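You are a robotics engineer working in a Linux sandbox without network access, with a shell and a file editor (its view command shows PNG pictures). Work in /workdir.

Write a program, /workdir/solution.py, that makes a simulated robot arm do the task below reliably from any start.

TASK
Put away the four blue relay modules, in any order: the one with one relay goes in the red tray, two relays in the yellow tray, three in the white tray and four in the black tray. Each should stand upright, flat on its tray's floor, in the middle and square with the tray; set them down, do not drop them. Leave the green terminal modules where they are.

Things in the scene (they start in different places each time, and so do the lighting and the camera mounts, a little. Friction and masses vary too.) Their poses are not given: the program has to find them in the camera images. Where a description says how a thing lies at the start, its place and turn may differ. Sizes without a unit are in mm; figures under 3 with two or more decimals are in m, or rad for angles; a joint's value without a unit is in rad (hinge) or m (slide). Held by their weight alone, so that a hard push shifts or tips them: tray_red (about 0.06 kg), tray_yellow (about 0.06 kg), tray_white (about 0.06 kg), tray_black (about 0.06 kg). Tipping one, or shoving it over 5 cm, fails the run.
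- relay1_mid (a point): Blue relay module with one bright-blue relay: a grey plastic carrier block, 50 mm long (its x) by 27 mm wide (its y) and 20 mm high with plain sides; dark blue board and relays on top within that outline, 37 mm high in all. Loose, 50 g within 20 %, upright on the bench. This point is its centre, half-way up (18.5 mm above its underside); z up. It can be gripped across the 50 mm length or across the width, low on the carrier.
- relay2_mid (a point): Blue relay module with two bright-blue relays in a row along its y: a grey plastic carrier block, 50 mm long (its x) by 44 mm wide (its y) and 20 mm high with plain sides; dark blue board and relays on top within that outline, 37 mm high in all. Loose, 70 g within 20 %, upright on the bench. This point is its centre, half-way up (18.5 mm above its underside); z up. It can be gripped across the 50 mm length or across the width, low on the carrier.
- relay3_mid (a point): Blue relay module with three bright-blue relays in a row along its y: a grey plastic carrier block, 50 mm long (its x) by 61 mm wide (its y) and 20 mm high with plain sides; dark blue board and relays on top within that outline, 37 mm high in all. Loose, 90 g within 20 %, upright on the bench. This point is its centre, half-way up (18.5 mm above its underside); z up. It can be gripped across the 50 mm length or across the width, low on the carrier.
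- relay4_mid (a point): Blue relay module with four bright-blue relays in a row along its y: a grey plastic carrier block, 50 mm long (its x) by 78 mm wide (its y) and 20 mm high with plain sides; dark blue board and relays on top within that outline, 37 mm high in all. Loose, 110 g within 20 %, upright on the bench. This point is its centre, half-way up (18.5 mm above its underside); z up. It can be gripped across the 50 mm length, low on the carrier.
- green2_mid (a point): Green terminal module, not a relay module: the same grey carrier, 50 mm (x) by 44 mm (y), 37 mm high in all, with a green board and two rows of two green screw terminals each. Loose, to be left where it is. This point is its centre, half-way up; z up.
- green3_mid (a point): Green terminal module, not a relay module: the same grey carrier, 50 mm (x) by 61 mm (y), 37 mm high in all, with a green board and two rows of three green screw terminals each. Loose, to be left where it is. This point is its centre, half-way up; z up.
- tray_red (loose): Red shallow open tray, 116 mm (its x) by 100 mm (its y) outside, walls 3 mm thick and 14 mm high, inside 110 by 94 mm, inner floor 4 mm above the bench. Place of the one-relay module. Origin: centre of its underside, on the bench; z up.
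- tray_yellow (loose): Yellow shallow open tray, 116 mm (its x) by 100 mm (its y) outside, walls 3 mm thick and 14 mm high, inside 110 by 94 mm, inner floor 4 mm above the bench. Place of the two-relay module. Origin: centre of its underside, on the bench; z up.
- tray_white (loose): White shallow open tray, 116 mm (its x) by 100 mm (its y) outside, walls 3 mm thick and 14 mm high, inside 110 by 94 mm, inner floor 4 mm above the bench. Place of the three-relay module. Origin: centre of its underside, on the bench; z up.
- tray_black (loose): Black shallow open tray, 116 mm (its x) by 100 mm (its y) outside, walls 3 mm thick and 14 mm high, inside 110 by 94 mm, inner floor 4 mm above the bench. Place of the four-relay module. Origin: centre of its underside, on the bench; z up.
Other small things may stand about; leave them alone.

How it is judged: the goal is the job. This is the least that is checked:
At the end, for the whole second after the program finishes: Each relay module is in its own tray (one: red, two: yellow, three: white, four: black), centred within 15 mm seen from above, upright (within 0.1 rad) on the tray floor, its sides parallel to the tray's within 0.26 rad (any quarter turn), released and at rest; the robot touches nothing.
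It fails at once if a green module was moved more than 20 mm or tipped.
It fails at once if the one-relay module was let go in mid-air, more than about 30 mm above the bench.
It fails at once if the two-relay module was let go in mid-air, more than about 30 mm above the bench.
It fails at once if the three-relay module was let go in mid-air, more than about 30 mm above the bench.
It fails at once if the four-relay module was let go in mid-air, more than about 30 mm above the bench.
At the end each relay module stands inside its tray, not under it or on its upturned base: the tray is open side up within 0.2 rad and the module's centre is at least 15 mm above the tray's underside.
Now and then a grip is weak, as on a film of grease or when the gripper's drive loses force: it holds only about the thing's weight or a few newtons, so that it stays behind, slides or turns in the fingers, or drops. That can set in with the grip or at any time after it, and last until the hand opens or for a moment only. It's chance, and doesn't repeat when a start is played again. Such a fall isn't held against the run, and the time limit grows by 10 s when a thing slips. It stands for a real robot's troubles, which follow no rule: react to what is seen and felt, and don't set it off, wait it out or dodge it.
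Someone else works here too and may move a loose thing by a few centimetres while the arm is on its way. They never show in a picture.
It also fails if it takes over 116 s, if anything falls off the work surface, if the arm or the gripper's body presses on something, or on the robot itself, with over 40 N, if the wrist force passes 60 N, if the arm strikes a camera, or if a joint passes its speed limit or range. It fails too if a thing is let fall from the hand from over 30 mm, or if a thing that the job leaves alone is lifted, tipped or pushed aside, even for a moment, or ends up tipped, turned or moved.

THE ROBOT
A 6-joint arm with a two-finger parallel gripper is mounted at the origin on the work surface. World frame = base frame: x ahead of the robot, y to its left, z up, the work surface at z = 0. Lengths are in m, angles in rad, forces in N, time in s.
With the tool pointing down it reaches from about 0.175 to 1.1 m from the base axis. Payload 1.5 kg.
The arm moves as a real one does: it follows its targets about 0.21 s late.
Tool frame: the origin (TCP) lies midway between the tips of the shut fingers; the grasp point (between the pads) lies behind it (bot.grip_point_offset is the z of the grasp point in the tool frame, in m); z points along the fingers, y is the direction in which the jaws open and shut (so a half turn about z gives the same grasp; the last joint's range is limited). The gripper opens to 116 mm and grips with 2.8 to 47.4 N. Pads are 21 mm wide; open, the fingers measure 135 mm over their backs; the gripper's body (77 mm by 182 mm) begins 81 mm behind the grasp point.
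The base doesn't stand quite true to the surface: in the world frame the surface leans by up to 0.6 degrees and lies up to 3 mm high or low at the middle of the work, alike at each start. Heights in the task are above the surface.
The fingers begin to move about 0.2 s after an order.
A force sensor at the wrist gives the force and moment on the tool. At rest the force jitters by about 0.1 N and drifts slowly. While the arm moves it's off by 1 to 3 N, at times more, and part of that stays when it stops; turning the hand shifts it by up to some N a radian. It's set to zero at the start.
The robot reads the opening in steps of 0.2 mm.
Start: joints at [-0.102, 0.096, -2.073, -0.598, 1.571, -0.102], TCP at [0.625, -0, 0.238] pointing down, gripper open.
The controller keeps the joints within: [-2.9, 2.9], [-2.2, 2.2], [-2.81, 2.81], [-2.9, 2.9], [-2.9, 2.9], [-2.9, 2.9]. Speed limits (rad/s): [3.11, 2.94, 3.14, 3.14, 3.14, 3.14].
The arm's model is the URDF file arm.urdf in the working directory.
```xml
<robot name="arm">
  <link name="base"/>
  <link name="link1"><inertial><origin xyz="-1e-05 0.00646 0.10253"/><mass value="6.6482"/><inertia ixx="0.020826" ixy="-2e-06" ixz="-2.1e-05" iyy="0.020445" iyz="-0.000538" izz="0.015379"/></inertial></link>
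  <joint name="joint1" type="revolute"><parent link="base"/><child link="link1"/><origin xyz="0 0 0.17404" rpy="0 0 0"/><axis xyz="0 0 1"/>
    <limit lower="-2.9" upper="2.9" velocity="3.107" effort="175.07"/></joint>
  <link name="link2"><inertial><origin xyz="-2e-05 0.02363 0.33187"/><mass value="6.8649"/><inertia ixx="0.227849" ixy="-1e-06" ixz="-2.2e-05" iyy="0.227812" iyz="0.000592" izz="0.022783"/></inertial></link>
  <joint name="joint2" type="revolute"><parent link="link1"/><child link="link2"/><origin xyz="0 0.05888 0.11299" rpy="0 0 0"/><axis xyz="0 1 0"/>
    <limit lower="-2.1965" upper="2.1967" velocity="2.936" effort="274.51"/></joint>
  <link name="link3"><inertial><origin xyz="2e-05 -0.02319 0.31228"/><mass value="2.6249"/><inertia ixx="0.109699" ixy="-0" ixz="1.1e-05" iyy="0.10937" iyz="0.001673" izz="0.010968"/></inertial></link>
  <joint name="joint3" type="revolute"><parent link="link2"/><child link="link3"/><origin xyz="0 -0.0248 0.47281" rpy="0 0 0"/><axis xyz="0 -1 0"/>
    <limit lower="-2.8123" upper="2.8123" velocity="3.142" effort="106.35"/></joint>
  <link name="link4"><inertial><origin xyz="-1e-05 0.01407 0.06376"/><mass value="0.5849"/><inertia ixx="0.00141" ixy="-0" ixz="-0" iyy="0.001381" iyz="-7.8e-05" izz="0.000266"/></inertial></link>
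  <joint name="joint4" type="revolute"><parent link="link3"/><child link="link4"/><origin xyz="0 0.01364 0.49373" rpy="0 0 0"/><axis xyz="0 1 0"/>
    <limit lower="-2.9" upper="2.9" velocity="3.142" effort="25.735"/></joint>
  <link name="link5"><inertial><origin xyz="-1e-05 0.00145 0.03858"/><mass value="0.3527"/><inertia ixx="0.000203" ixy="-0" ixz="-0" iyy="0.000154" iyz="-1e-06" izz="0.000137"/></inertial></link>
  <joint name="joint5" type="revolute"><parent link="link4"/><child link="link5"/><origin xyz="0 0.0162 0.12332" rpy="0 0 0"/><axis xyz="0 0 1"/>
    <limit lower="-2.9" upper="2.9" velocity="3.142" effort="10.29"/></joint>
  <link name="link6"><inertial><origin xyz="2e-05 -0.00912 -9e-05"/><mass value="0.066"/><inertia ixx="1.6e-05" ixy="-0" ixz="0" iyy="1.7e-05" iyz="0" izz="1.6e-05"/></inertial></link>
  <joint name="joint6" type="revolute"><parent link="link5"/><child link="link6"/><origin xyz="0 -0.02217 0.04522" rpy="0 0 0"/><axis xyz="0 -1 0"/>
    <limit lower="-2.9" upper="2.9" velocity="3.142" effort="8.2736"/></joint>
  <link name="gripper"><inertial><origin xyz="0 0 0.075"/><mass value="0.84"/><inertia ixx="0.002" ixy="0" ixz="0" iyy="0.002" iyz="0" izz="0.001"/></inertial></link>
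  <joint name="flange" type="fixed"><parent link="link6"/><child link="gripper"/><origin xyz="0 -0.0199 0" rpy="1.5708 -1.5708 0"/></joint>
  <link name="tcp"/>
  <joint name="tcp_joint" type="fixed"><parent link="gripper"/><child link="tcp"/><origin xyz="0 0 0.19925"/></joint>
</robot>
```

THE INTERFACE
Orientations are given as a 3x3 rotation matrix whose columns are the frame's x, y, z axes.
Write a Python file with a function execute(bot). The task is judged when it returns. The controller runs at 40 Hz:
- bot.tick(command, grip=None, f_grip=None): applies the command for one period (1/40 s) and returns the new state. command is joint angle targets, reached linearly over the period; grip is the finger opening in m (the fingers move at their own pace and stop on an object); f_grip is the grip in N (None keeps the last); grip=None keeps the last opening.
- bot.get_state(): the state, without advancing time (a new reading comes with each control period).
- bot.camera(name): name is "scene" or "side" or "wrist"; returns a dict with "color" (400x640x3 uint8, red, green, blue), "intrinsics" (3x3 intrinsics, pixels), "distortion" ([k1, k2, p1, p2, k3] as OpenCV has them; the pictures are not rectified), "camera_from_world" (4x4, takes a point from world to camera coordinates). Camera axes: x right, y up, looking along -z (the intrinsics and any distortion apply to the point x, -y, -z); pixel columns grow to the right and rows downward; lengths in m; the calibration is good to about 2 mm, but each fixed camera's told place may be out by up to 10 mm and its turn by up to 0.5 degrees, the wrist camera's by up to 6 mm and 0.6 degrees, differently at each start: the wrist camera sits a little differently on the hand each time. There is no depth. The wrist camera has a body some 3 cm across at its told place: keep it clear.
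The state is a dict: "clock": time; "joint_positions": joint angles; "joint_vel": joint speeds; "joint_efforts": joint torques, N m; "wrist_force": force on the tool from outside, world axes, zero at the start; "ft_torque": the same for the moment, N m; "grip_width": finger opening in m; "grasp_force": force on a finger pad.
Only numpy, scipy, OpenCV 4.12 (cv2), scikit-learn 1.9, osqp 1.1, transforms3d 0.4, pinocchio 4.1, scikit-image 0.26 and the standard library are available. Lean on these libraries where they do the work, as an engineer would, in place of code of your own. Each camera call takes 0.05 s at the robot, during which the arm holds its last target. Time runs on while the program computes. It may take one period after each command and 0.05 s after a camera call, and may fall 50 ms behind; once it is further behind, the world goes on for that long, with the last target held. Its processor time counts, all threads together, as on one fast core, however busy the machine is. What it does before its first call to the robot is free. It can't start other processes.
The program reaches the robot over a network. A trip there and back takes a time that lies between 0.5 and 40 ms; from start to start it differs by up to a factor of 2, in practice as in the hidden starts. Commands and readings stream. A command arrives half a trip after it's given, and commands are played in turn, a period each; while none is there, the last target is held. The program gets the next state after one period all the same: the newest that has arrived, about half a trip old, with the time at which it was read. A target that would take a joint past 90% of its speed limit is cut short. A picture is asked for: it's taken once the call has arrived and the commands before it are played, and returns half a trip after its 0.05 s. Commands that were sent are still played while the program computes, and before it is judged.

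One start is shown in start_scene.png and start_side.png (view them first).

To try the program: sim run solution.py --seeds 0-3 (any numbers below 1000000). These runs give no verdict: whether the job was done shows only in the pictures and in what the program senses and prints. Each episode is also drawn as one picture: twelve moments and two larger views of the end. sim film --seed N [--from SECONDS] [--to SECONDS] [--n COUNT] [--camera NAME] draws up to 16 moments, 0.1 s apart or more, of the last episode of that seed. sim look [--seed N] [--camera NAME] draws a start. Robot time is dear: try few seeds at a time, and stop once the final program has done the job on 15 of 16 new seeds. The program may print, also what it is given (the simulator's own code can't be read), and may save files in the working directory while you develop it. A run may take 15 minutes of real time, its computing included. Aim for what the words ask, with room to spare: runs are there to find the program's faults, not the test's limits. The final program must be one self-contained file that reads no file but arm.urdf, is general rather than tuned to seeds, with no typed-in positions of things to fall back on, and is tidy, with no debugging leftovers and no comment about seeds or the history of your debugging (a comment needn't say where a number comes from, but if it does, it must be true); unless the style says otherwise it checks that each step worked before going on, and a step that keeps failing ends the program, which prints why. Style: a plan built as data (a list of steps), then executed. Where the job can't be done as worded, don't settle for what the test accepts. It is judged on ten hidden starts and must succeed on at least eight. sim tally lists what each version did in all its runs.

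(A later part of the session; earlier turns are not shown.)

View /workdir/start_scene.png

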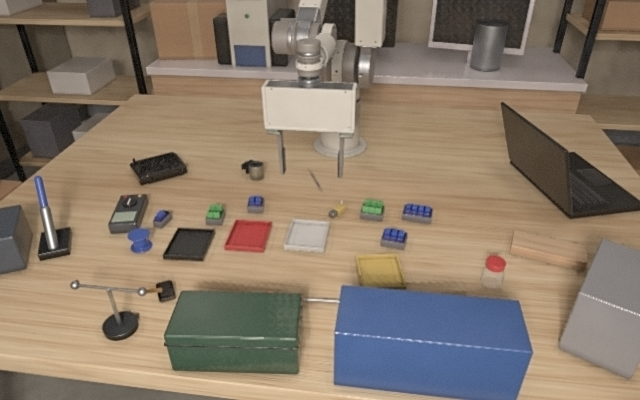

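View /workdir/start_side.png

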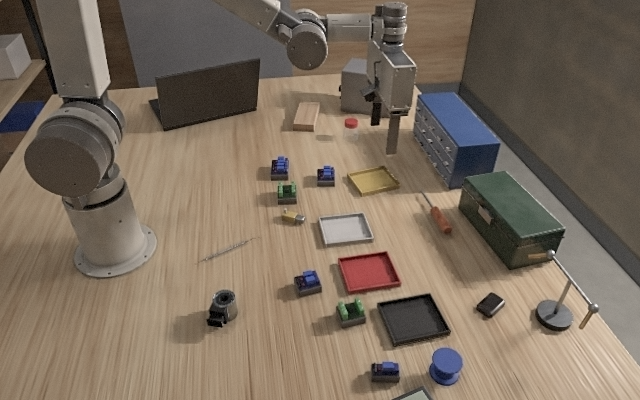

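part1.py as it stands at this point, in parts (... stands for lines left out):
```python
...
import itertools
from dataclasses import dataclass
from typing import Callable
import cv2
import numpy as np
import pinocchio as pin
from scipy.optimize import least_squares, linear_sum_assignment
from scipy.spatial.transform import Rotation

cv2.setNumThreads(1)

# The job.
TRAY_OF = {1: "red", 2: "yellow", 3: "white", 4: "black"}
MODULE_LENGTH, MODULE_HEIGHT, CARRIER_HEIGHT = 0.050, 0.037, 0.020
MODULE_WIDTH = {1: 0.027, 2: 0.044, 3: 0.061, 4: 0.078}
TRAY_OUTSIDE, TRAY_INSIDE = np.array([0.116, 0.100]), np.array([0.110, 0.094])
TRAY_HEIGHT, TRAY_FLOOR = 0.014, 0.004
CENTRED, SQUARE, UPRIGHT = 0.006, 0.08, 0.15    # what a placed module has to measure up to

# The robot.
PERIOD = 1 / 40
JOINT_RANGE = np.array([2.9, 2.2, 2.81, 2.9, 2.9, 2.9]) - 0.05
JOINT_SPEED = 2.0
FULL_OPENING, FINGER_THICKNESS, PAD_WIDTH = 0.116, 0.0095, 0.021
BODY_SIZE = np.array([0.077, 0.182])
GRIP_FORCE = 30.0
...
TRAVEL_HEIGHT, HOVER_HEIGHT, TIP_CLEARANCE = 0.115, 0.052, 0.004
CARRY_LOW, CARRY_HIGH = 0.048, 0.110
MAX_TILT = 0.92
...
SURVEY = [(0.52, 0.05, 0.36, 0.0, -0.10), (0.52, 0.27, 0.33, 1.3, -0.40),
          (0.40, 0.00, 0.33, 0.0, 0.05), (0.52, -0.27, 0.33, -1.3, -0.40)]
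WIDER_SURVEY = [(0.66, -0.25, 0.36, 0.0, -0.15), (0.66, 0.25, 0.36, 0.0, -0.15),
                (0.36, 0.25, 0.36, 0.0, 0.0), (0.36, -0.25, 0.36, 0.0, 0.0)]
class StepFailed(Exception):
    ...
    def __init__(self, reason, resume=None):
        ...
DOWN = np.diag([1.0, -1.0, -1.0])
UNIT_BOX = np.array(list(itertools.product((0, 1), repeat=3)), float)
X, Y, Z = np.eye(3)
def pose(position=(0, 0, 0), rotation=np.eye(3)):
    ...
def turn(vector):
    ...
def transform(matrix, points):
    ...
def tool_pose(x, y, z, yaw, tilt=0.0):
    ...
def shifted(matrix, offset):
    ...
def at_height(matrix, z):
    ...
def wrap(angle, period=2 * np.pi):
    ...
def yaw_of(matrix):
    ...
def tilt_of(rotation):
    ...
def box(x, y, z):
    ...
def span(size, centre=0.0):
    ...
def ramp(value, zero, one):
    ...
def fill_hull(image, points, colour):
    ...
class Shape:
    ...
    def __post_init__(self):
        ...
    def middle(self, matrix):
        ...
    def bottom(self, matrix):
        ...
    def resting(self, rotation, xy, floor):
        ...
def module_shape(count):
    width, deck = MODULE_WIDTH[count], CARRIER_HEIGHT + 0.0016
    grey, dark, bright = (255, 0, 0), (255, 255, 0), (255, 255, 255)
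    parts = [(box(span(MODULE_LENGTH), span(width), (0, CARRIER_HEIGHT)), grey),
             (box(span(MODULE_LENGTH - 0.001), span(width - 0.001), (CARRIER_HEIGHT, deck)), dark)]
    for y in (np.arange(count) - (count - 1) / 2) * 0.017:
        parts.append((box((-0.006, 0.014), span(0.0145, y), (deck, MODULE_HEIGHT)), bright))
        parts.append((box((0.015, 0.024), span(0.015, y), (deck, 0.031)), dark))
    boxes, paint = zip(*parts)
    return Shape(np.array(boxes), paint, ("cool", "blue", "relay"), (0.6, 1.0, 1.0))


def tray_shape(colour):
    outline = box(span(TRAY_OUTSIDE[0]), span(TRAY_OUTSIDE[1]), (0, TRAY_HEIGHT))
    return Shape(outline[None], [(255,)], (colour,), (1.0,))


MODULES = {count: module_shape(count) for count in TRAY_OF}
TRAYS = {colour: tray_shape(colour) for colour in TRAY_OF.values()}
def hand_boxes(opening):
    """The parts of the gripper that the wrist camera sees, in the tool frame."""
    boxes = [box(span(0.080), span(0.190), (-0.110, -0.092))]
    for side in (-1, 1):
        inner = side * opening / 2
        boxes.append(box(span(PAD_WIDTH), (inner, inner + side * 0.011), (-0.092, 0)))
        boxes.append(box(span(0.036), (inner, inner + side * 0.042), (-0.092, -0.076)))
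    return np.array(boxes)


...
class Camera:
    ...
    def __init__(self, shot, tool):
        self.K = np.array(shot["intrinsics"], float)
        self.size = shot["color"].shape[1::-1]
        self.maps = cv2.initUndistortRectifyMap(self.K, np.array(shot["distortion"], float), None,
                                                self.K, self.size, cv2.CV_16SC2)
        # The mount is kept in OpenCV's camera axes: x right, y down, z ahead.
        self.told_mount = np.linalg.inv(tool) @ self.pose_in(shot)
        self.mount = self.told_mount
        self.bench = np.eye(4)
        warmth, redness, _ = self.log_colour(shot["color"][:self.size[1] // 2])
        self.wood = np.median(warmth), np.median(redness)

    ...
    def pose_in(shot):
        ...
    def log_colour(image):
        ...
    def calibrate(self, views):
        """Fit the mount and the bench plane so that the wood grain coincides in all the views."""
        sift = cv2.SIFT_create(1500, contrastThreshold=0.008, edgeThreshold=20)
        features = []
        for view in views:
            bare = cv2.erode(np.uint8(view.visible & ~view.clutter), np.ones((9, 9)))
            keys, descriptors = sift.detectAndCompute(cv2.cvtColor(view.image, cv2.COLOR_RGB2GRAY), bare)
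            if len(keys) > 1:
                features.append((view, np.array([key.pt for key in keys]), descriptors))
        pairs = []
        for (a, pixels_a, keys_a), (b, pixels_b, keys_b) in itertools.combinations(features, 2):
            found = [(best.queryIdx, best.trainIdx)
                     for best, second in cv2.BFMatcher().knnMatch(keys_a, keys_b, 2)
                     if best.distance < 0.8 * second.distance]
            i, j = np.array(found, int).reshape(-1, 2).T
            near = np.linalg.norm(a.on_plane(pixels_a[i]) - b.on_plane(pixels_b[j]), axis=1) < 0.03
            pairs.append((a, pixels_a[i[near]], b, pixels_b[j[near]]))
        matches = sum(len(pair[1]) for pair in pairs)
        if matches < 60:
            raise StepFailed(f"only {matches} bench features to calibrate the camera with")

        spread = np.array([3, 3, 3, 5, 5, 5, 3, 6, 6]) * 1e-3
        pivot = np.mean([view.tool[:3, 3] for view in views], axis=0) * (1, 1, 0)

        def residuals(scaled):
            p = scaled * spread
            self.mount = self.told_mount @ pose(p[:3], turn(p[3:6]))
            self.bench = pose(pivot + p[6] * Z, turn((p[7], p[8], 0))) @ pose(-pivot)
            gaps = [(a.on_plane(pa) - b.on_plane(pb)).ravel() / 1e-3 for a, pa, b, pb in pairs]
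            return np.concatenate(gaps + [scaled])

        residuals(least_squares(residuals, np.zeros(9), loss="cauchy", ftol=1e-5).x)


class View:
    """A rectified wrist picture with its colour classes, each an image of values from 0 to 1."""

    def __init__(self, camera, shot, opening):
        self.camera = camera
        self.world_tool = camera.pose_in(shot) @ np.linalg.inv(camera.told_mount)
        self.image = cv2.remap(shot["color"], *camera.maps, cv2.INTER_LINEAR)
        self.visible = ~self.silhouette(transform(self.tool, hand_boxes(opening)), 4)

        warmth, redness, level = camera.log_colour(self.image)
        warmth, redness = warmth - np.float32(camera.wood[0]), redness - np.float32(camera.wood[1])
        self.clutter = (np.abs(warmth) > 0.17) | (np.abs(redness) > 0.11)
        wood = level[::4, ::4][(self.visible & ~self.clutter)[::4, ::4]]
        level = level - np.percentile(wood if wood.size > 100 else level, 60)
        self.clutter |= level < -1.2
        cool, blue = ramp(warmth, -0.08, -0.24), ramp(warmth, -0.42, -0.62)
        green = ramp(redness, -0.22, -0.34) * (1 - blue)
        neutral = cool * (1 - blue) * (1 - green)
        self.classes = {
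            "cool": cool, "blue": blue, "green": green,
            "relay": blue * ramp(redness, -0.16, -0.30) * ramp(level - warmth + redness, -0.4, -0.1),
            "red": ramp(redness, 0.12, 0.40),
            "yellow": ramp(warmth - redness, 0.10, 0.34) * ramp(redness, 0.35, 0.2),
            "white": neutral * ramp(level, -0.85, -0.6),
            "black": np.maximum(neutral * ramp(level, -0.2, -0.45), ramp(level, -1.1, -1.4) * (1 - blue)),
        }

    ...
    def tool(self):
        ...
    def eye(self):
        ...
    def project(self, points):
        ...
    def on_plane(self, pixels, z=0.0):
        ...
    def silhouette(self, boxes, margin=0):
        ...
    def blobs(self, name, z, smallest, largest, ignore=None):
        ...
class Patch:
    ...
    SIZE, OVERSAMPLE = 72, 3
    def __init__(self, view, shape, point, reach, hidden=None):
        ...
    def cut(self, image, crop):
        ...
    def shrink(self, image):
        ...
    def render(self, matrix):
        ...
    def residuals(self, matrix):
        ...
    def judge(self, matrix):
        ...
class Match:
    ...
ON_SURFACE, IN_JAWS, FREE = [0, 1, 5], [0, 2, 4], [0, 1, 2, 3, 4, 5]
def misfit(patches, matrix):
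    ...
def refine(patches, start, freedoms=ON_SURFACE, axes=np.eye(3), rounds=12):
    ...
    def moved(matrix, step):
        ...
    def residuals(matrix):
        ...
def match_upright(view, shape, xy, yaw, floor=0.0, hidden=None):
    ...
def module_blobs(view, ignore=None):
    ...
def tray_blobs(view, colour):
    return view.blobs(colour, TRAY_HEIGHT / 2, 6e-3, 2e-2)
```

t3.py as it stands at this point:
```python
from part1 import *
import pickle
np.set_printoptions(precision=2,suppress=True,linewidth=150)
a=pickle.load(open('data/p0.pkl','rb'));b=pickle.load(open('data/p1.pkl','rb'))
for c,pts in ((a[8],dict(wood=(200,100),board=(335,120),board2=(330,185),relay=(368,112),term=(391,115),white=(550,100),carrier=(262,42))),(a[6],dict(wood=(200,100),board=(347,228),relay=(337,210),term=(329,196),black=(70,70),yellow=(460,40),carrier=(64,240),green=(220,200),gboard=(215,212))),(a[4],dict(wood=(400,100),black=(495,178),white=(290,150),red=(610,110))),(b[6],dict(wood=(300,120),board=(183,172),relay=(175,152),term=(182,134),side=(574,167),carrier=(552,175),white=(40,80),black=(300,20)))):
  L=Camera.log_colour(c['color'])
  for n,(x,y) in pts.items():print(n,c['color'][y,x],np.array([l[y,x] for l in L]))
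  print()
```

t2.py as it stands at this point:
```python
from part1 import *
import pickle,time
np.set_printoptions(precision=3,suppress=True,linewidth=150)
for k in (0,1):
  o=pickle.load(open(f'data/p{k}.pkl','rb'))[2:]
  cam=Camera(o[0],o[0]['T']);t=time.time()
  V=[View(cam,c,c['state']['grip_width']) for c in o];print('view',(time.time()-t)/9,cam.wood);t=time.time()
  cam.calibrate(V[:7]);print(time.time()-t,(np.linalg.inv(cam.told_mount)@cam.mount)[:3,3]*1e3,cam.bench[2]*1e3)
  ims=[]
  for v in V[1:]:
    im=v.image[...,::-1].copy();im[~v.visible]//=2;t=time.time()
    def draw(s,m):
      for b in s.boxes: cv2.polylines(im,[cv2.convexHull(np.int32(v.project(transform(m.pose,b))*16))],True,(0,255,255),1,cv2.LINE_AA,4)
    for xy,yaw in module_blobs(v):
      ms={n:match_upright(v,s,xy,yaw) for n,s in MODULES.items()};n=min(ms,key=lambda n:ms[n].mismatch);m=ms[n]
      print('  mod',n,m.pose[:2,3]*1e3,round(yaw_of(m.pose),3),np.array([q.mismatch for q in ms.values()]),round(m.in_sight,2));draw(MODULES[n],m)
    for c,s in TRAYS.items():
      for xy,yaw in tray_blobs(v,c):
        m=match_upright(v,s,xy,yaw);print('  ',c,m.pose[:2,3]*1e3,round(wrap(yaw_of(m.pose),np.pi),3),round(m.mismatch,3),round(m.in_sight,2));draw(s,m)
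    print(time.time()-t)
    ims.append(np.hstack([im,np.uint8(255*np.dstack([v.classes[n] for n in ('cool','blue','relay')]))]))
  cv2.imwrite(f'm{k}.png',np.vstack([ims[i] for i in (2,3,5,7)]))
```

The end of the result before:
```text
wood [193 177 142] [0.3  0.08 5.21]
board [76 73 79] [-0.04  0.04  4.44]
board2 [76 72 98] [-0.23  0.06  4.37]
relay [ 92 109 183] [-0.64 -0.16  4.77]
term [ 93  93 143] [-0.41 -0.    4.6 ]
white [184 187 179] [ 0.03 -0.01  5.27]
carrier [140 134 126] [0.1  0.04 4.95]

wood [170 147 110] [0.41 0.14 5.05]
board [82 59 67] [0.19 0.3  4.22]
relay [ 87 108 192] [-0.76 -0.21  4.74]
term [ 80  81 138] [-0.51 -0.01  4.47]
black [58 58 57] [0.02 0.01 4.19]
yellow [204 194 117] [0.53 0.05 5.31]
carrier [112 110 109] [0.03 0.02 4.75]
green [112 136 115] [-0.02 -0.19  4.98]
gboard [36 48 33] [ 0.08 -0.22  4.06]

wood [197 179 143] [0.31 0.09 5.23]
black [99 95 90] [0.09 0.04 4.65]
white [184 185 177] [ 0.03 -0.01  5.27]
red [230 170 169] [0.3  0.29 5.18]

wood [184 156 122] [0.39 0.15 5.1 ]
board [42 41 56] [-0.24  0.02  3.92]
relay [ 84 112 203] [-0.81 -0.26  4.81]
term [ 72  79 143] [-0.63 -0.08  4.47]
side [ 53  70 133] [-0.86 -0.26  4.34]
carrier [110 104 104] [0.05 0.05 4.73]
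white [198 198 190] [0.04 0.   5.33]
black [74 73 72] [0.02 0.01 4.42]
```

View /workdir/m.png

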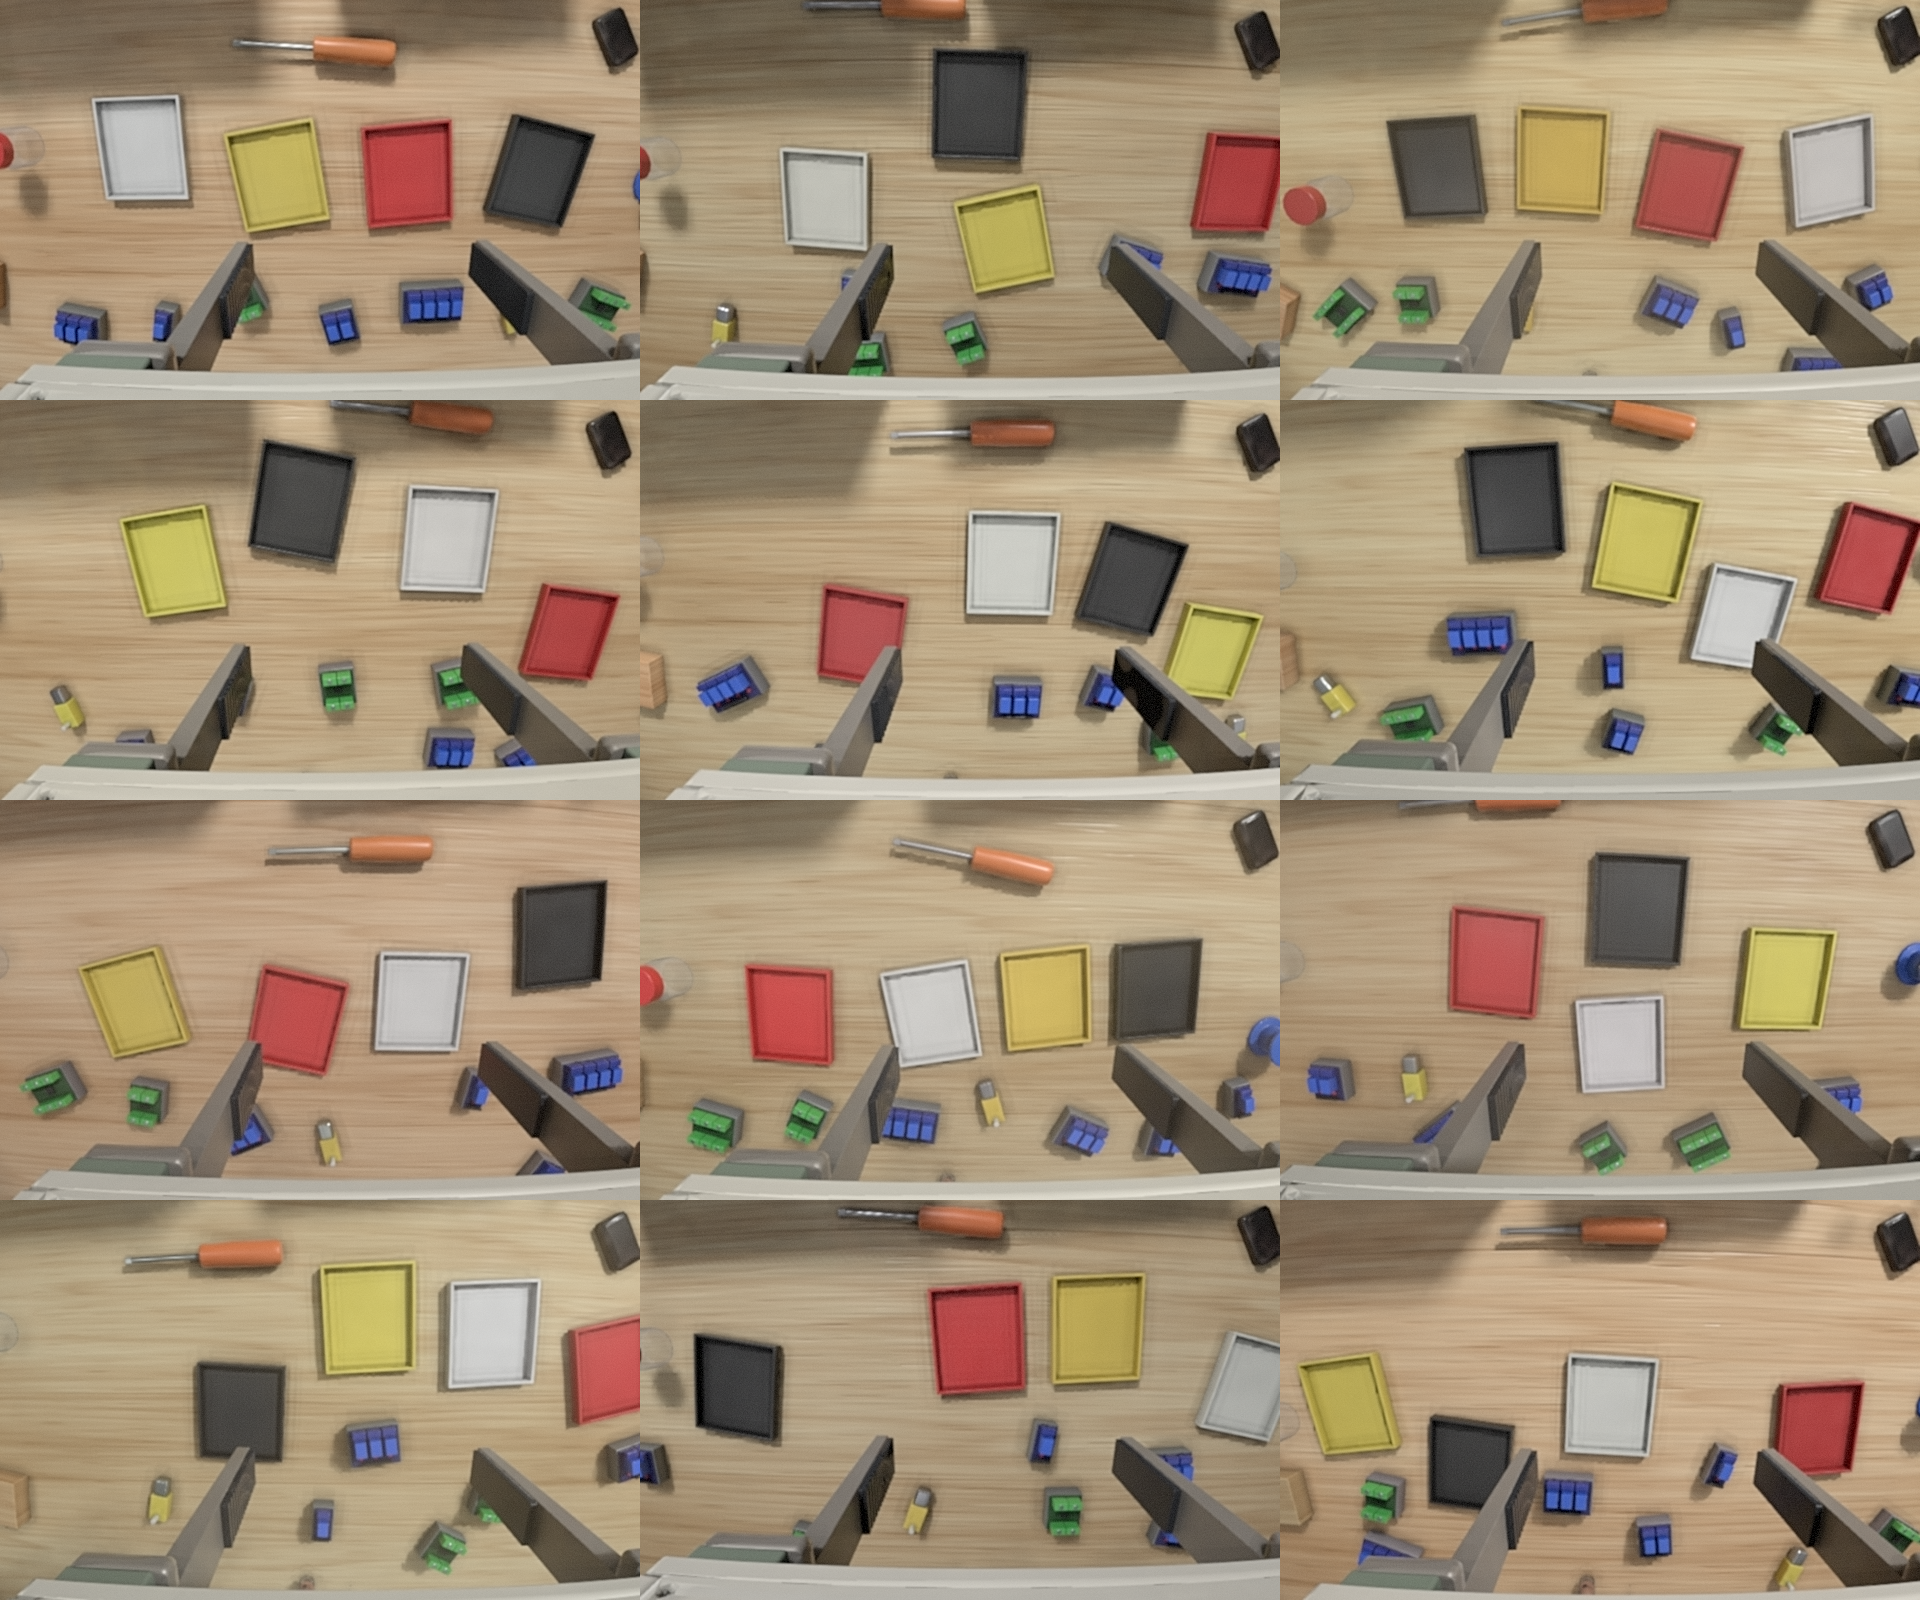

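```bash
cd /workdir; python - <<'E'
s=open('part1.py').read()
a=s.index('        self.visible = ~self.silhouette(');b=s.index('    @property\n    def tool')
s=s[:a]+'''        self.opening = opening
        self.mask_hand()

        warmth, redness, level = camera.log_colour(self.image)
        wood_warmth, wood_redness = camera.wood
        self.clutter = (np.abs(warmth - wood_warmth) > 0.17) | (np.abs(redness - wood_redness) > 0.11)
        wood = level[::4, ::4][(self.visible & ~self.clutter)[::4, ::4]]
        self.level = level - np.percentile(wood if wood.size > 100 else level, 60)
        yellowness = warmth - redness
        blue = ramp(yellowness, -0.04, -0.17)
        cool = np.maximum(ramp(warmth, 0.75 * wood_warmth, 0.35 * wood_warmth), blue)
        green = ramp(redness, -0.08, -0.18) * (1 - blue)
        neutral = cool * (1 - blue) * (1 - green) * ramp(redness, 0.18, 0.10)
        self.classes = {
            "cool": cool, "blue": blue, "green": green, "neutral": neutral,
            "relay": blue * ramp(redness, -0.06, -0.18) * ramp(self.level - yellowness, -0.7, -0.4),
            "red": ramp(redness - wood_redness, 0.06, 0.24),
            "yellow": (ramp(yellowness - (wood_warmth - wood_redness), 0.07, 0.25)
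                       * ramp(redness - wood_redness, 0.25, 0.12)),
        }

    def mask_hand(self):
        self.visible = ~self.silhouette(transform(self.tool, hand_boxes(self.opening)), 4)

'''+s[b:]
s=s.replace("self.wood = np.median(warmth), np.median(redness)","self.wood = float(np.median(warmth)), float(np.median(redness))")
s=s.replace("box(span(0.080), span(0.190), (-0.110, -0.092))","box(span(BODY_SIZE[0]), span(0.200), (-0.150, -0.130))")
s=s.replace("box(span(0.036), (inner, inner + side * 0.042), (-0.092, -0.076))","box(span(0.026), (inner, inner + side * 0.042), (-0.110, -0.090))")
s=s.replace("return Shape(outline[None], [(255,)], (colour,), (1.0,))","return Shape(outline[None], [(255,)], (TRAY_CLASS[colour],), (1.0,))")
s=s.replace('MODULE_LENGTH, MODULE_HEIGHT,','TRAY_CLASS = {"red": "red", "yellow": "yellow", "white": "neutral", "black": "neutral"}\nMODULE_LENGTH, MODULE_HEIGHT,',1)
s=s.replace("view.blobs(colour, TRAY","view.blobs(TRAY_CLASS[colour], TRAY")
s=s.replace('''ftol=1e-5).x)
''','''ftol=1e-5).x)
        for view in views:
            view.mask_hand()
''')
s=s.replace("(0.6, 1.0, 1.0)","(1.0, 1.0, 0.8)")
open('part1.py','w').write(s)
E
sed -i 's/for c,s in TRAYS.items():/for c,s in list(TRAYS.items())[:3]:/' t2.py; OMP_NUM_THREADS=1 python t2.py
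cat > t4.py <<'E'
from part1 import *
import pickle
a=pickle.load(open('data/p0.pkl','rb'))
def ray(c,p):
    T=Camera.pose_in(c);u=cv2.undistortPoints(np.float32([[p]]),c['intrinsics'],np.array(c['distortion']))[0,0];d=T[:3,:3]@np.r_[u,1];return T[:3,3],d/np.linalg.norm(d)
def tri(*L):
    A=0;b=0
    for c,p in L:
        o,d=ray(c,p);P=np.eye(3)-np.outer(d,d);A=A+P;b=b+P@o
    return np.linalg.solve(A,b).round(3)
print('jar',tri((a[3],(28,125)),(a[4],(176,120)),(a[0],(497,248))))
print('spool',tri((a[5],(496,134)),(a[0],(119,225))))
cv2.imwrite('m.png',cv2.resize(np.vstack([a[0]['color'],a[1]['color']])[...,::-1],None,fx=1.5,fy=1.5))
E
python t4.py
```

View /workdir/m0.png

View /workdir/m.png

```text
view 0.013229608535766602 (0.3157839775085449, 0.09608650207519531)
1.0418617725372314 [ 2.979 -3.243 -0.361] [  3.532  -4.604 999.983   0.754]
  mod 2 [393.141 347.336] 0.048 [0.195 0.073 0.26  0.405] 1.0
  mod 4 [419.705 144.716] 0.367 [0.049 0.051 0.046 0.04 ] 0.18
  mod 4 [458.601 253.753] -0.071 [0.551 0.265 0.125 0.049] 1.0
  mod 2 [ 631.166 -448.186] -1.52 [0.319 0.253 0.282 0.276] 0.4
   red [ 685.941 -195.754] 0.053 0.003 1.0
   yellow [ 589.484 -339.332] 1.569 0.247 1.0
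   white [564.656 -20.099] -0.001 0.235 1.0
   white [604.653 285.195] 0.044 0.001 1.0
0.26751232147216797
  mod 4 [393.686 366.358] 0.027 [0.063 0.061 0.06  0.053] 0.2
  mod 2 [422.287 135.085] 1.851 [0.261 0.136 0.148 0.313] 1.0
  mod 4 [458.099 253.466] -0.081 [0.507 0.245 0.135 0.066] 1.0
   red [ 685.602 -195.217] 0.056 0.031 0.68
   white [565.271 -19.841] 0.0 0.243 1.0
   white [604.509 285.071] 0.046 0.001 1.0
0.15623116493225098
  mod 3 [422.736 134.854] 0.305 [0.353 0.11  0.043 0.19 ] 1.0
  mod 1 [ 449.754 -244.784] 0.424 [0.196 0.488 0.629 0.706] 1.0
  mod 4 [458.904 254.948] -0.065 [0.337 0.117 0.049 0.048] 0.82
  mod 2 [ 631.131 -453.281] -1.532 [0.302 0.125 0.129 0.272] 1.0
   red [ 685.909 -195.977] 0.054 0.014 1.0
   yellow [ 599.613 -339.425] -0.027 0.01 1.0
   white [ 477.544 -567.365] 0.357 0.301 0.99
   white [564.259 -23.687] 0.003 0.094 1.0
   white [604.782 285.324] 0.04 0.002 0.37
0.1850450038909912
  mod 1 [ 448.233 -245.304] 0.444 [0.164 0.48  0.623 0.7  ] 1.0
   yellow [ 599.756 -338.101] 0.01 0.018 0.52
   white [566.925 -19.164] -0.007 0.0 0.65
0.05360531806945801
   red [ 686.173 -195.959] 0.056 0.0 0.36
   white [562.279 -22.867] -0.002 0.177 1.0
0.015500545501708984
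  mod 3 [419.546 133.211] 0.272 [0.22  0.103 0.046 0.191] 0.66
  mod 4 [457.121 252.866] -0.085 [0.446 0.237 0.155 0.077] 1.0
  mod 4 [391.398 366.517] 0.042 [0.072 0.098 0.069 0.068] 0.29
   white [609.441 285.118] 0.045 0.0 0.86
0.1548919677734375
   white [566.39  -36.976] 0.012 0.059 0.62
   white [603.717 284.849] 0.047 0.0 0.95
0.011255741119384766
   red [ 686.125 -195.942] 0.057 0.002 1.0
   yellow [ 599.406 -340.226] -0.026 0.018 0.93
   white [563.989 -24.456] 0.009 0.034 1.0
0.012946844100952148
view 0.01814307106865777 (0.33982014656066895, 0.12702131271362305)
0.9331448078155518 [-1.22  -2.237  5.379] [ -4.175  -1.318 999.99    2.268]
  mod 4 [ 437.936 -238.529] 0.14 [0.075 0.079 0.073 0.071] 0.16
  mod 3 [468.836 354.847] 0.177 [0.35  0.094 0.067 0.227] 1.0
  mod 2 [ 498.193 -469.018] -1.675 [0.131 0.092 0.107 0.106] 0.31
  mod 2 [ 498.452 -106.848] -0.372 [0.236 0.058 0.281 0.433] 1.0
  mod 3 [ 643.602 -377.385] -0.037 [0.572 0.316 0.168 0.183] 1.0
   red [697.144 -65.717] -0.098 0.019 1.0
   yellow [582.444 229.313] 0.162 0.007 1.0
   white [181.03  -96.298] 1.565 0.173 0.16
   white [552.443   4.659] -0.036 0.001 1.0
   white [ 631.707 -208.329] 0.169 0.076 1.0
0.30862855911254883
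  mod 4 [ 440.479 -239.756] 0.117 [0.122 0.088 0.085 0.082] 0.56
  mod 2 [470.003 352.508] -1.372 [0.114 0.085 0.089 0.315] 0.58
  mod 2 [ 498.678 -105.395] -0.358 [0.168 0.084 0.275 0.417] 1.0
   red [697.064 -65.015] -0.105 0.013 1.0
   yellow [581.785 231.753] 0.152 0.009 1.0
   white [179.557 125.871] -1.569 0.173 0.16
   white [552.061   3.592] -0.035 0.011 1.0
   white [ 633.224 -216.772] 0.176 0.024 0.52
0.17943072319030762
  mod 4 [ 439.564 -234.919] 0.145 [0.621 0.287 0.131 0.042] 1.0
  mod 1 [ 500.218 -455.852] -0.053 [0.112 0.398 0.469 0.463] 1.0
  mod 2 [ 498.784 -107.35 ] -0.377 [0.251 0.063 0.261 0.259] 1.0
  mod 3 [ 643.565 -378.253] 0.018 [0.637 0.253 0.159 0.276] 1.0
   red [696.979 -66.236] -0.097 0.019 1.0
   yellow [582.327 228.499] 0.169 0.007 0.89
   white [552.424   4.979] -0.038 0.006 1.0
   white [ 563.624 -537.944] 0.613 0.298 1.0
   white [ 632.577 -208.287] 0.178 0.033 1.0
0.18603205680847168
  mod 4 [ 439.573 -234.838] 0.14 [0.589 0.277 0.141 0.037] 1.0
  mod 1 [ 486.386 -433.91 ] -0.081 [0.083 0.34  0.477 0.464] 1.0
  mod 2 [ 498.051 -106.267] -0.385 [0.194 0.09  0.321 0.467] 1.0
   white [552.037  11.575] -0.033 0.0 0.5
0.14817118644714355
  mod 2 [ 436.32  -229.198] -1.573 [0.423 0.367 0.408 0.389] 0.52
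  mod 2 [ 500.517 -106.925] -0.368 [0.229 0.063 0.154 0.151] 0.82
   red [695.859 -66.863] -0.097 0.017 0.53
   white [553.239   4.415] -0.036 0.003 1.0
0.15144991874694824
  mod 1 [471.542 340.291] 0.196 [0.028 0.074 0.046 0.042] 0.59
   yellow [581.198 230.559] 0.157 0.185 0.99
0.07932925224304199
  mod 2 [469.887 355.341] 1.761 [0.043 0.04  0.047 0.227] 0.39
   yellow [582.737 230.289] 0.157 0.003 0.85
   white [551.757  -1.374] -0.058 0.016 0.91
0.0723276138305664
  mod 2 [ 496.85  -106.915] 2.795 [0.148 0.033 0.095 0.088] 0.73
  mod 3 [ 646.033 -375.351] -0.055 [0.32  0.322 0.292 0.301] 0.48
   red [694.801 -66.149] -0.101 0.002 0.94
   white [551.884   5.331] -0.038 0.007 1.0
   white [ 632.686 -208.284] 0.173 0.012 0.98
0.1524183750152588
jar [0.644 0.438 0.052]
spool [ 0.628 -0.45   0.028]
```

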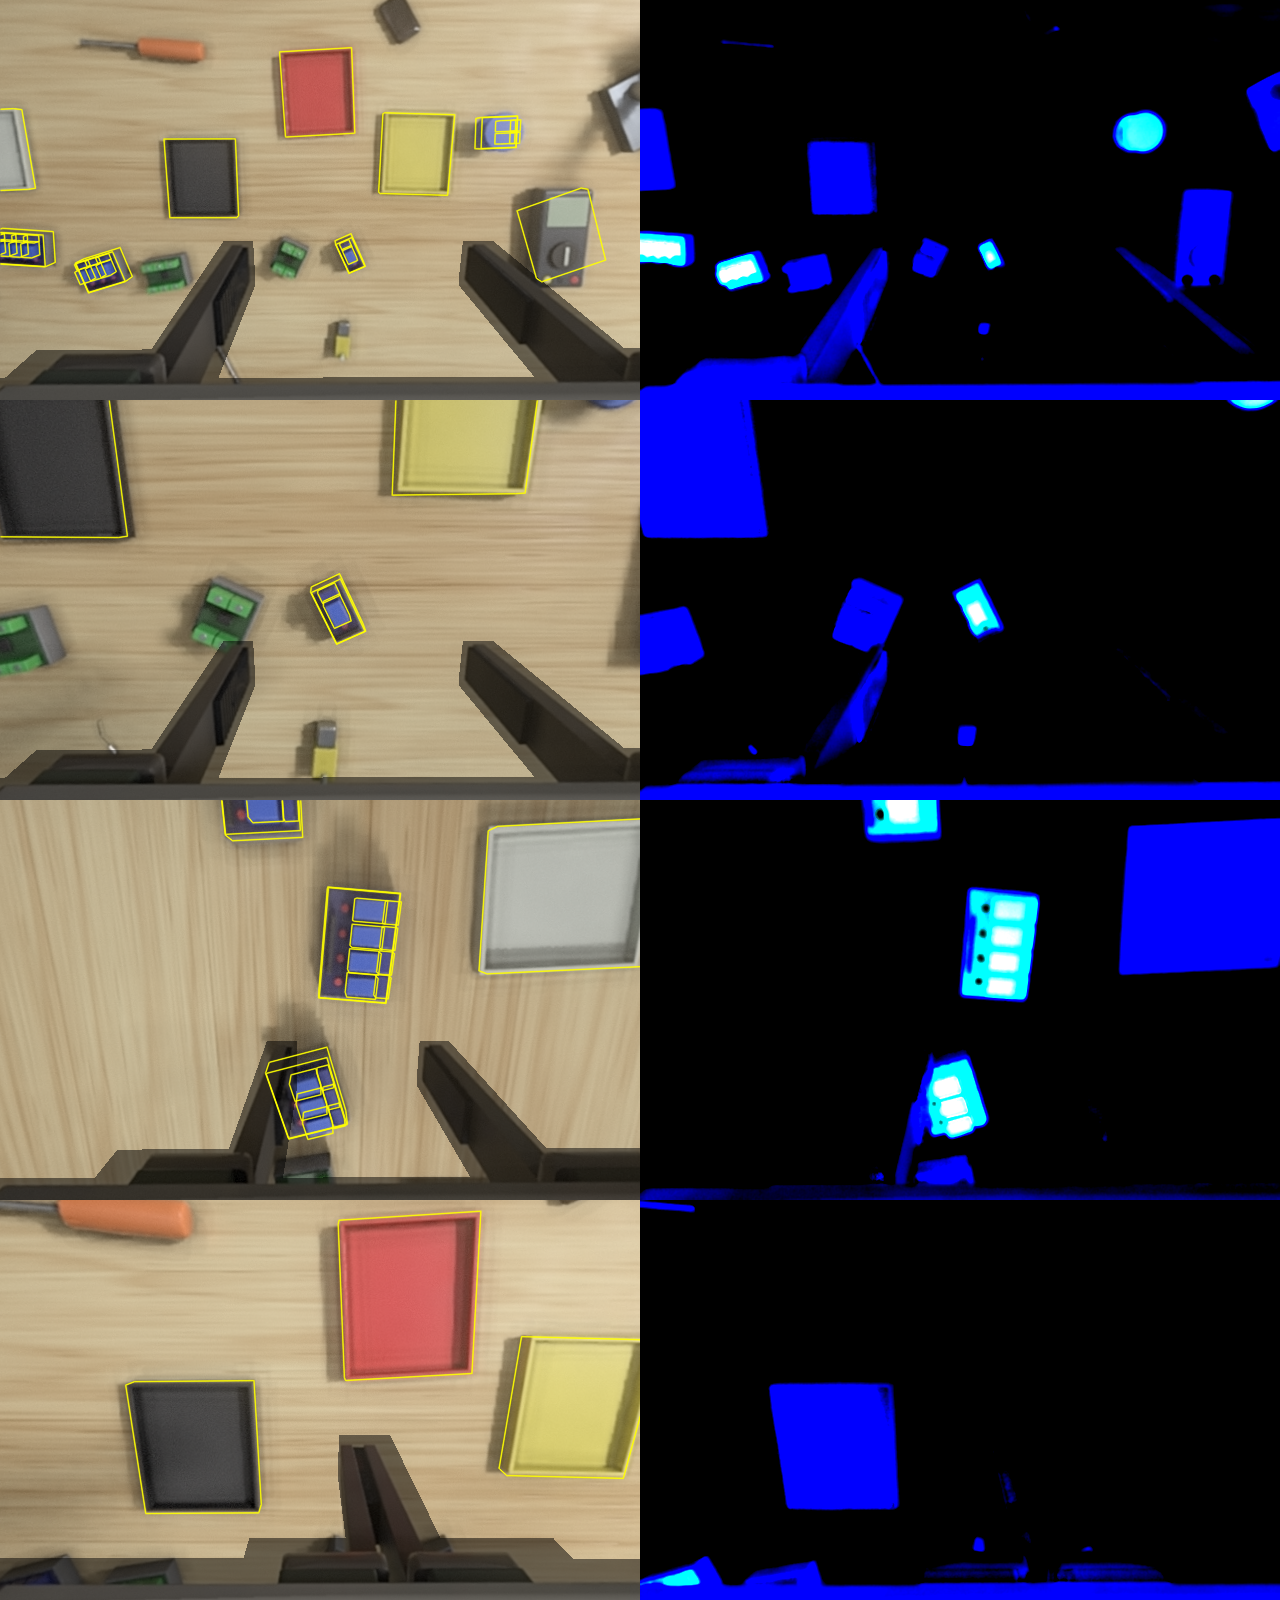

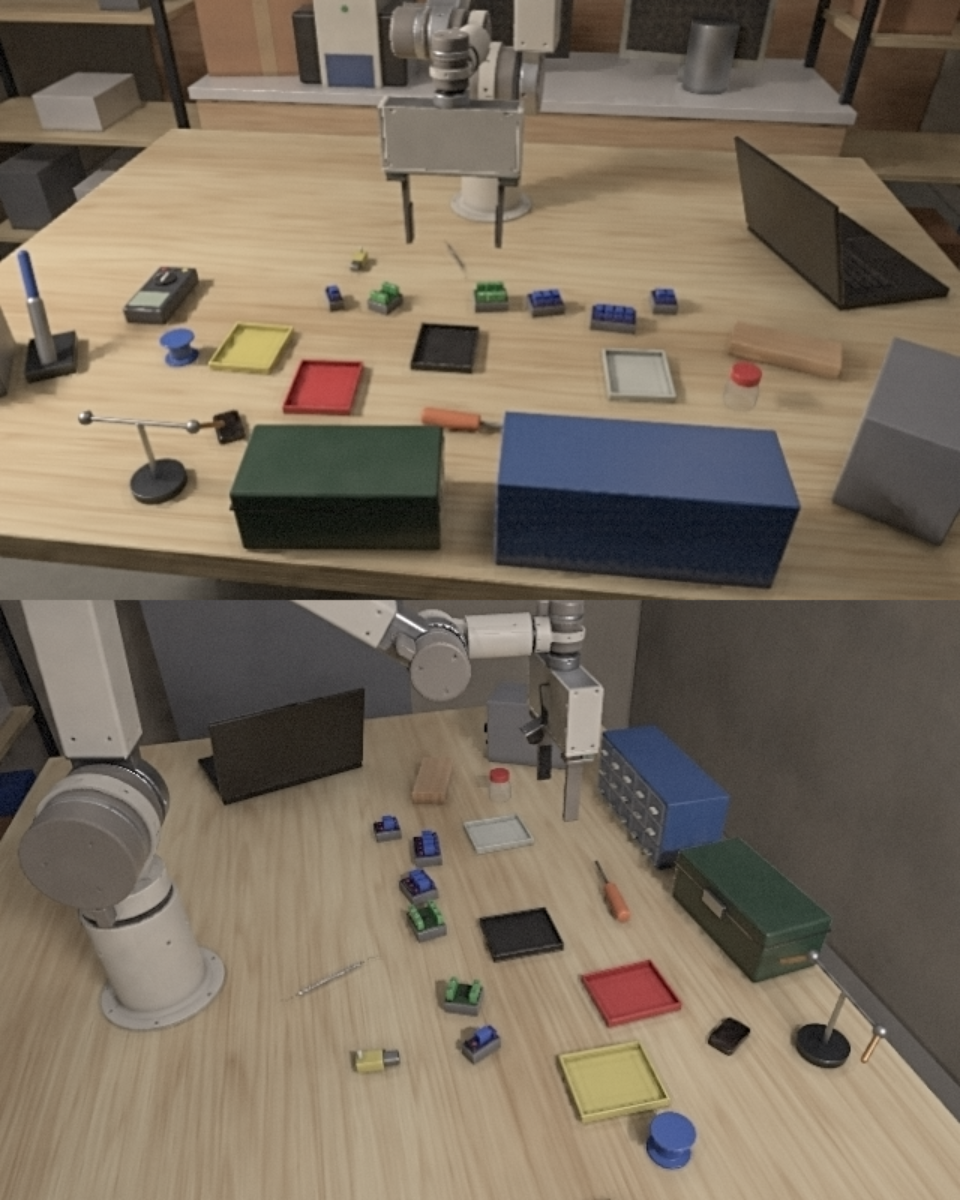

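```bash
cd /workdir; cat > t5.py <<'E'
from part1 import *
import pickle
np.set_printoptions(precision=2,suppress=True,linewidth=150)
rows=[]
for k,items in ((0,[(3,1,.449,-.245,.42),(4,1,.449,-.245,.42),(6,4,.458,.253,0),(3,2,.631,-.453,0),(1,'black',.565,-.02,0),(5,'black',.565,-.02,0)]),(1,[(4,2,.498,-.106,-.38),(4,1,.486,-.434,0),(1,3,.468,.354,.18),(3,3,.643,-.378,0),(1,'black',.632,-.208,.17),(6,'yellow',.582,.23,.16)])):
  o=pickle.load(open(f'data/p{k}.pkl','rb'))[2:]
  cam=Camera(o[0],o[0]['T']);V=[View(cam,c,c['state']['grip_width']) for c in o];cam.calibrate(V[:7])
  col=[]
  for i,n,x,y,yaw in items:
    s={**MODULES,**TRAYS}[n];v=V[i];m=match_upright(v,s,np.array([x,y]),yaw);P=Patch(v,s,s.middle(m.pose),s.radius+.018)
    u,w=v.project(s.middle(m.pose)).astype(int);h=int((s.radius+.018)*359/transform(P.to_eye,s.middle(m.pose))[2])
    im=cv2.resize(cv2.getRectSubPix(v.image,(2*h,2*h),(int(u),int(w)))[...,::-1],(216,216),interpolation=cv2.INTER_CUBIC)
    f=lambda a:cv2.resize(np.uint8(255*a*np.ones(3)),(216,216))
    col.append(np.vstack([im,f(P.seen),f(P.render(m.pose))]));print(n,m.mismatch,v.image[w,u],v.image[w+10,u+10])
  rows.append(np.hstack(col))
cv2.imwrite('m.png',np.vstack(rows))
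E
OMP_NUM_THREADS=1 python t5.py
```

View /workdir/m.png

```text
1 0.19671138 [ 86 108 190] [65 58 61]
1 0.16394891 [ 84 105 188] [ 96  97 146]
4 0.076585285 [ 60  66 107] [ 91 110 188]
2 0.12502202 [132 145 200] [132 145 200]
black 0.23554856 [85 80 75] [90 85 79]
black 0.17790484 [81 79 78] [81 79 77]
2 0.09052045 [ 86 115 206] [ 71  92 161]
1 0.08284322 [ 37  57 117] [ 73  96 169]
3 0.067234635 [ 50  77 160] [32 24 39]
3 0.159071 [ 70  96 165] [ 67  93 162]
black 0.07563223 [63 62 62] [62 61 61]
yellow 0.1845898 [212 186 122] [213 188 126]
```

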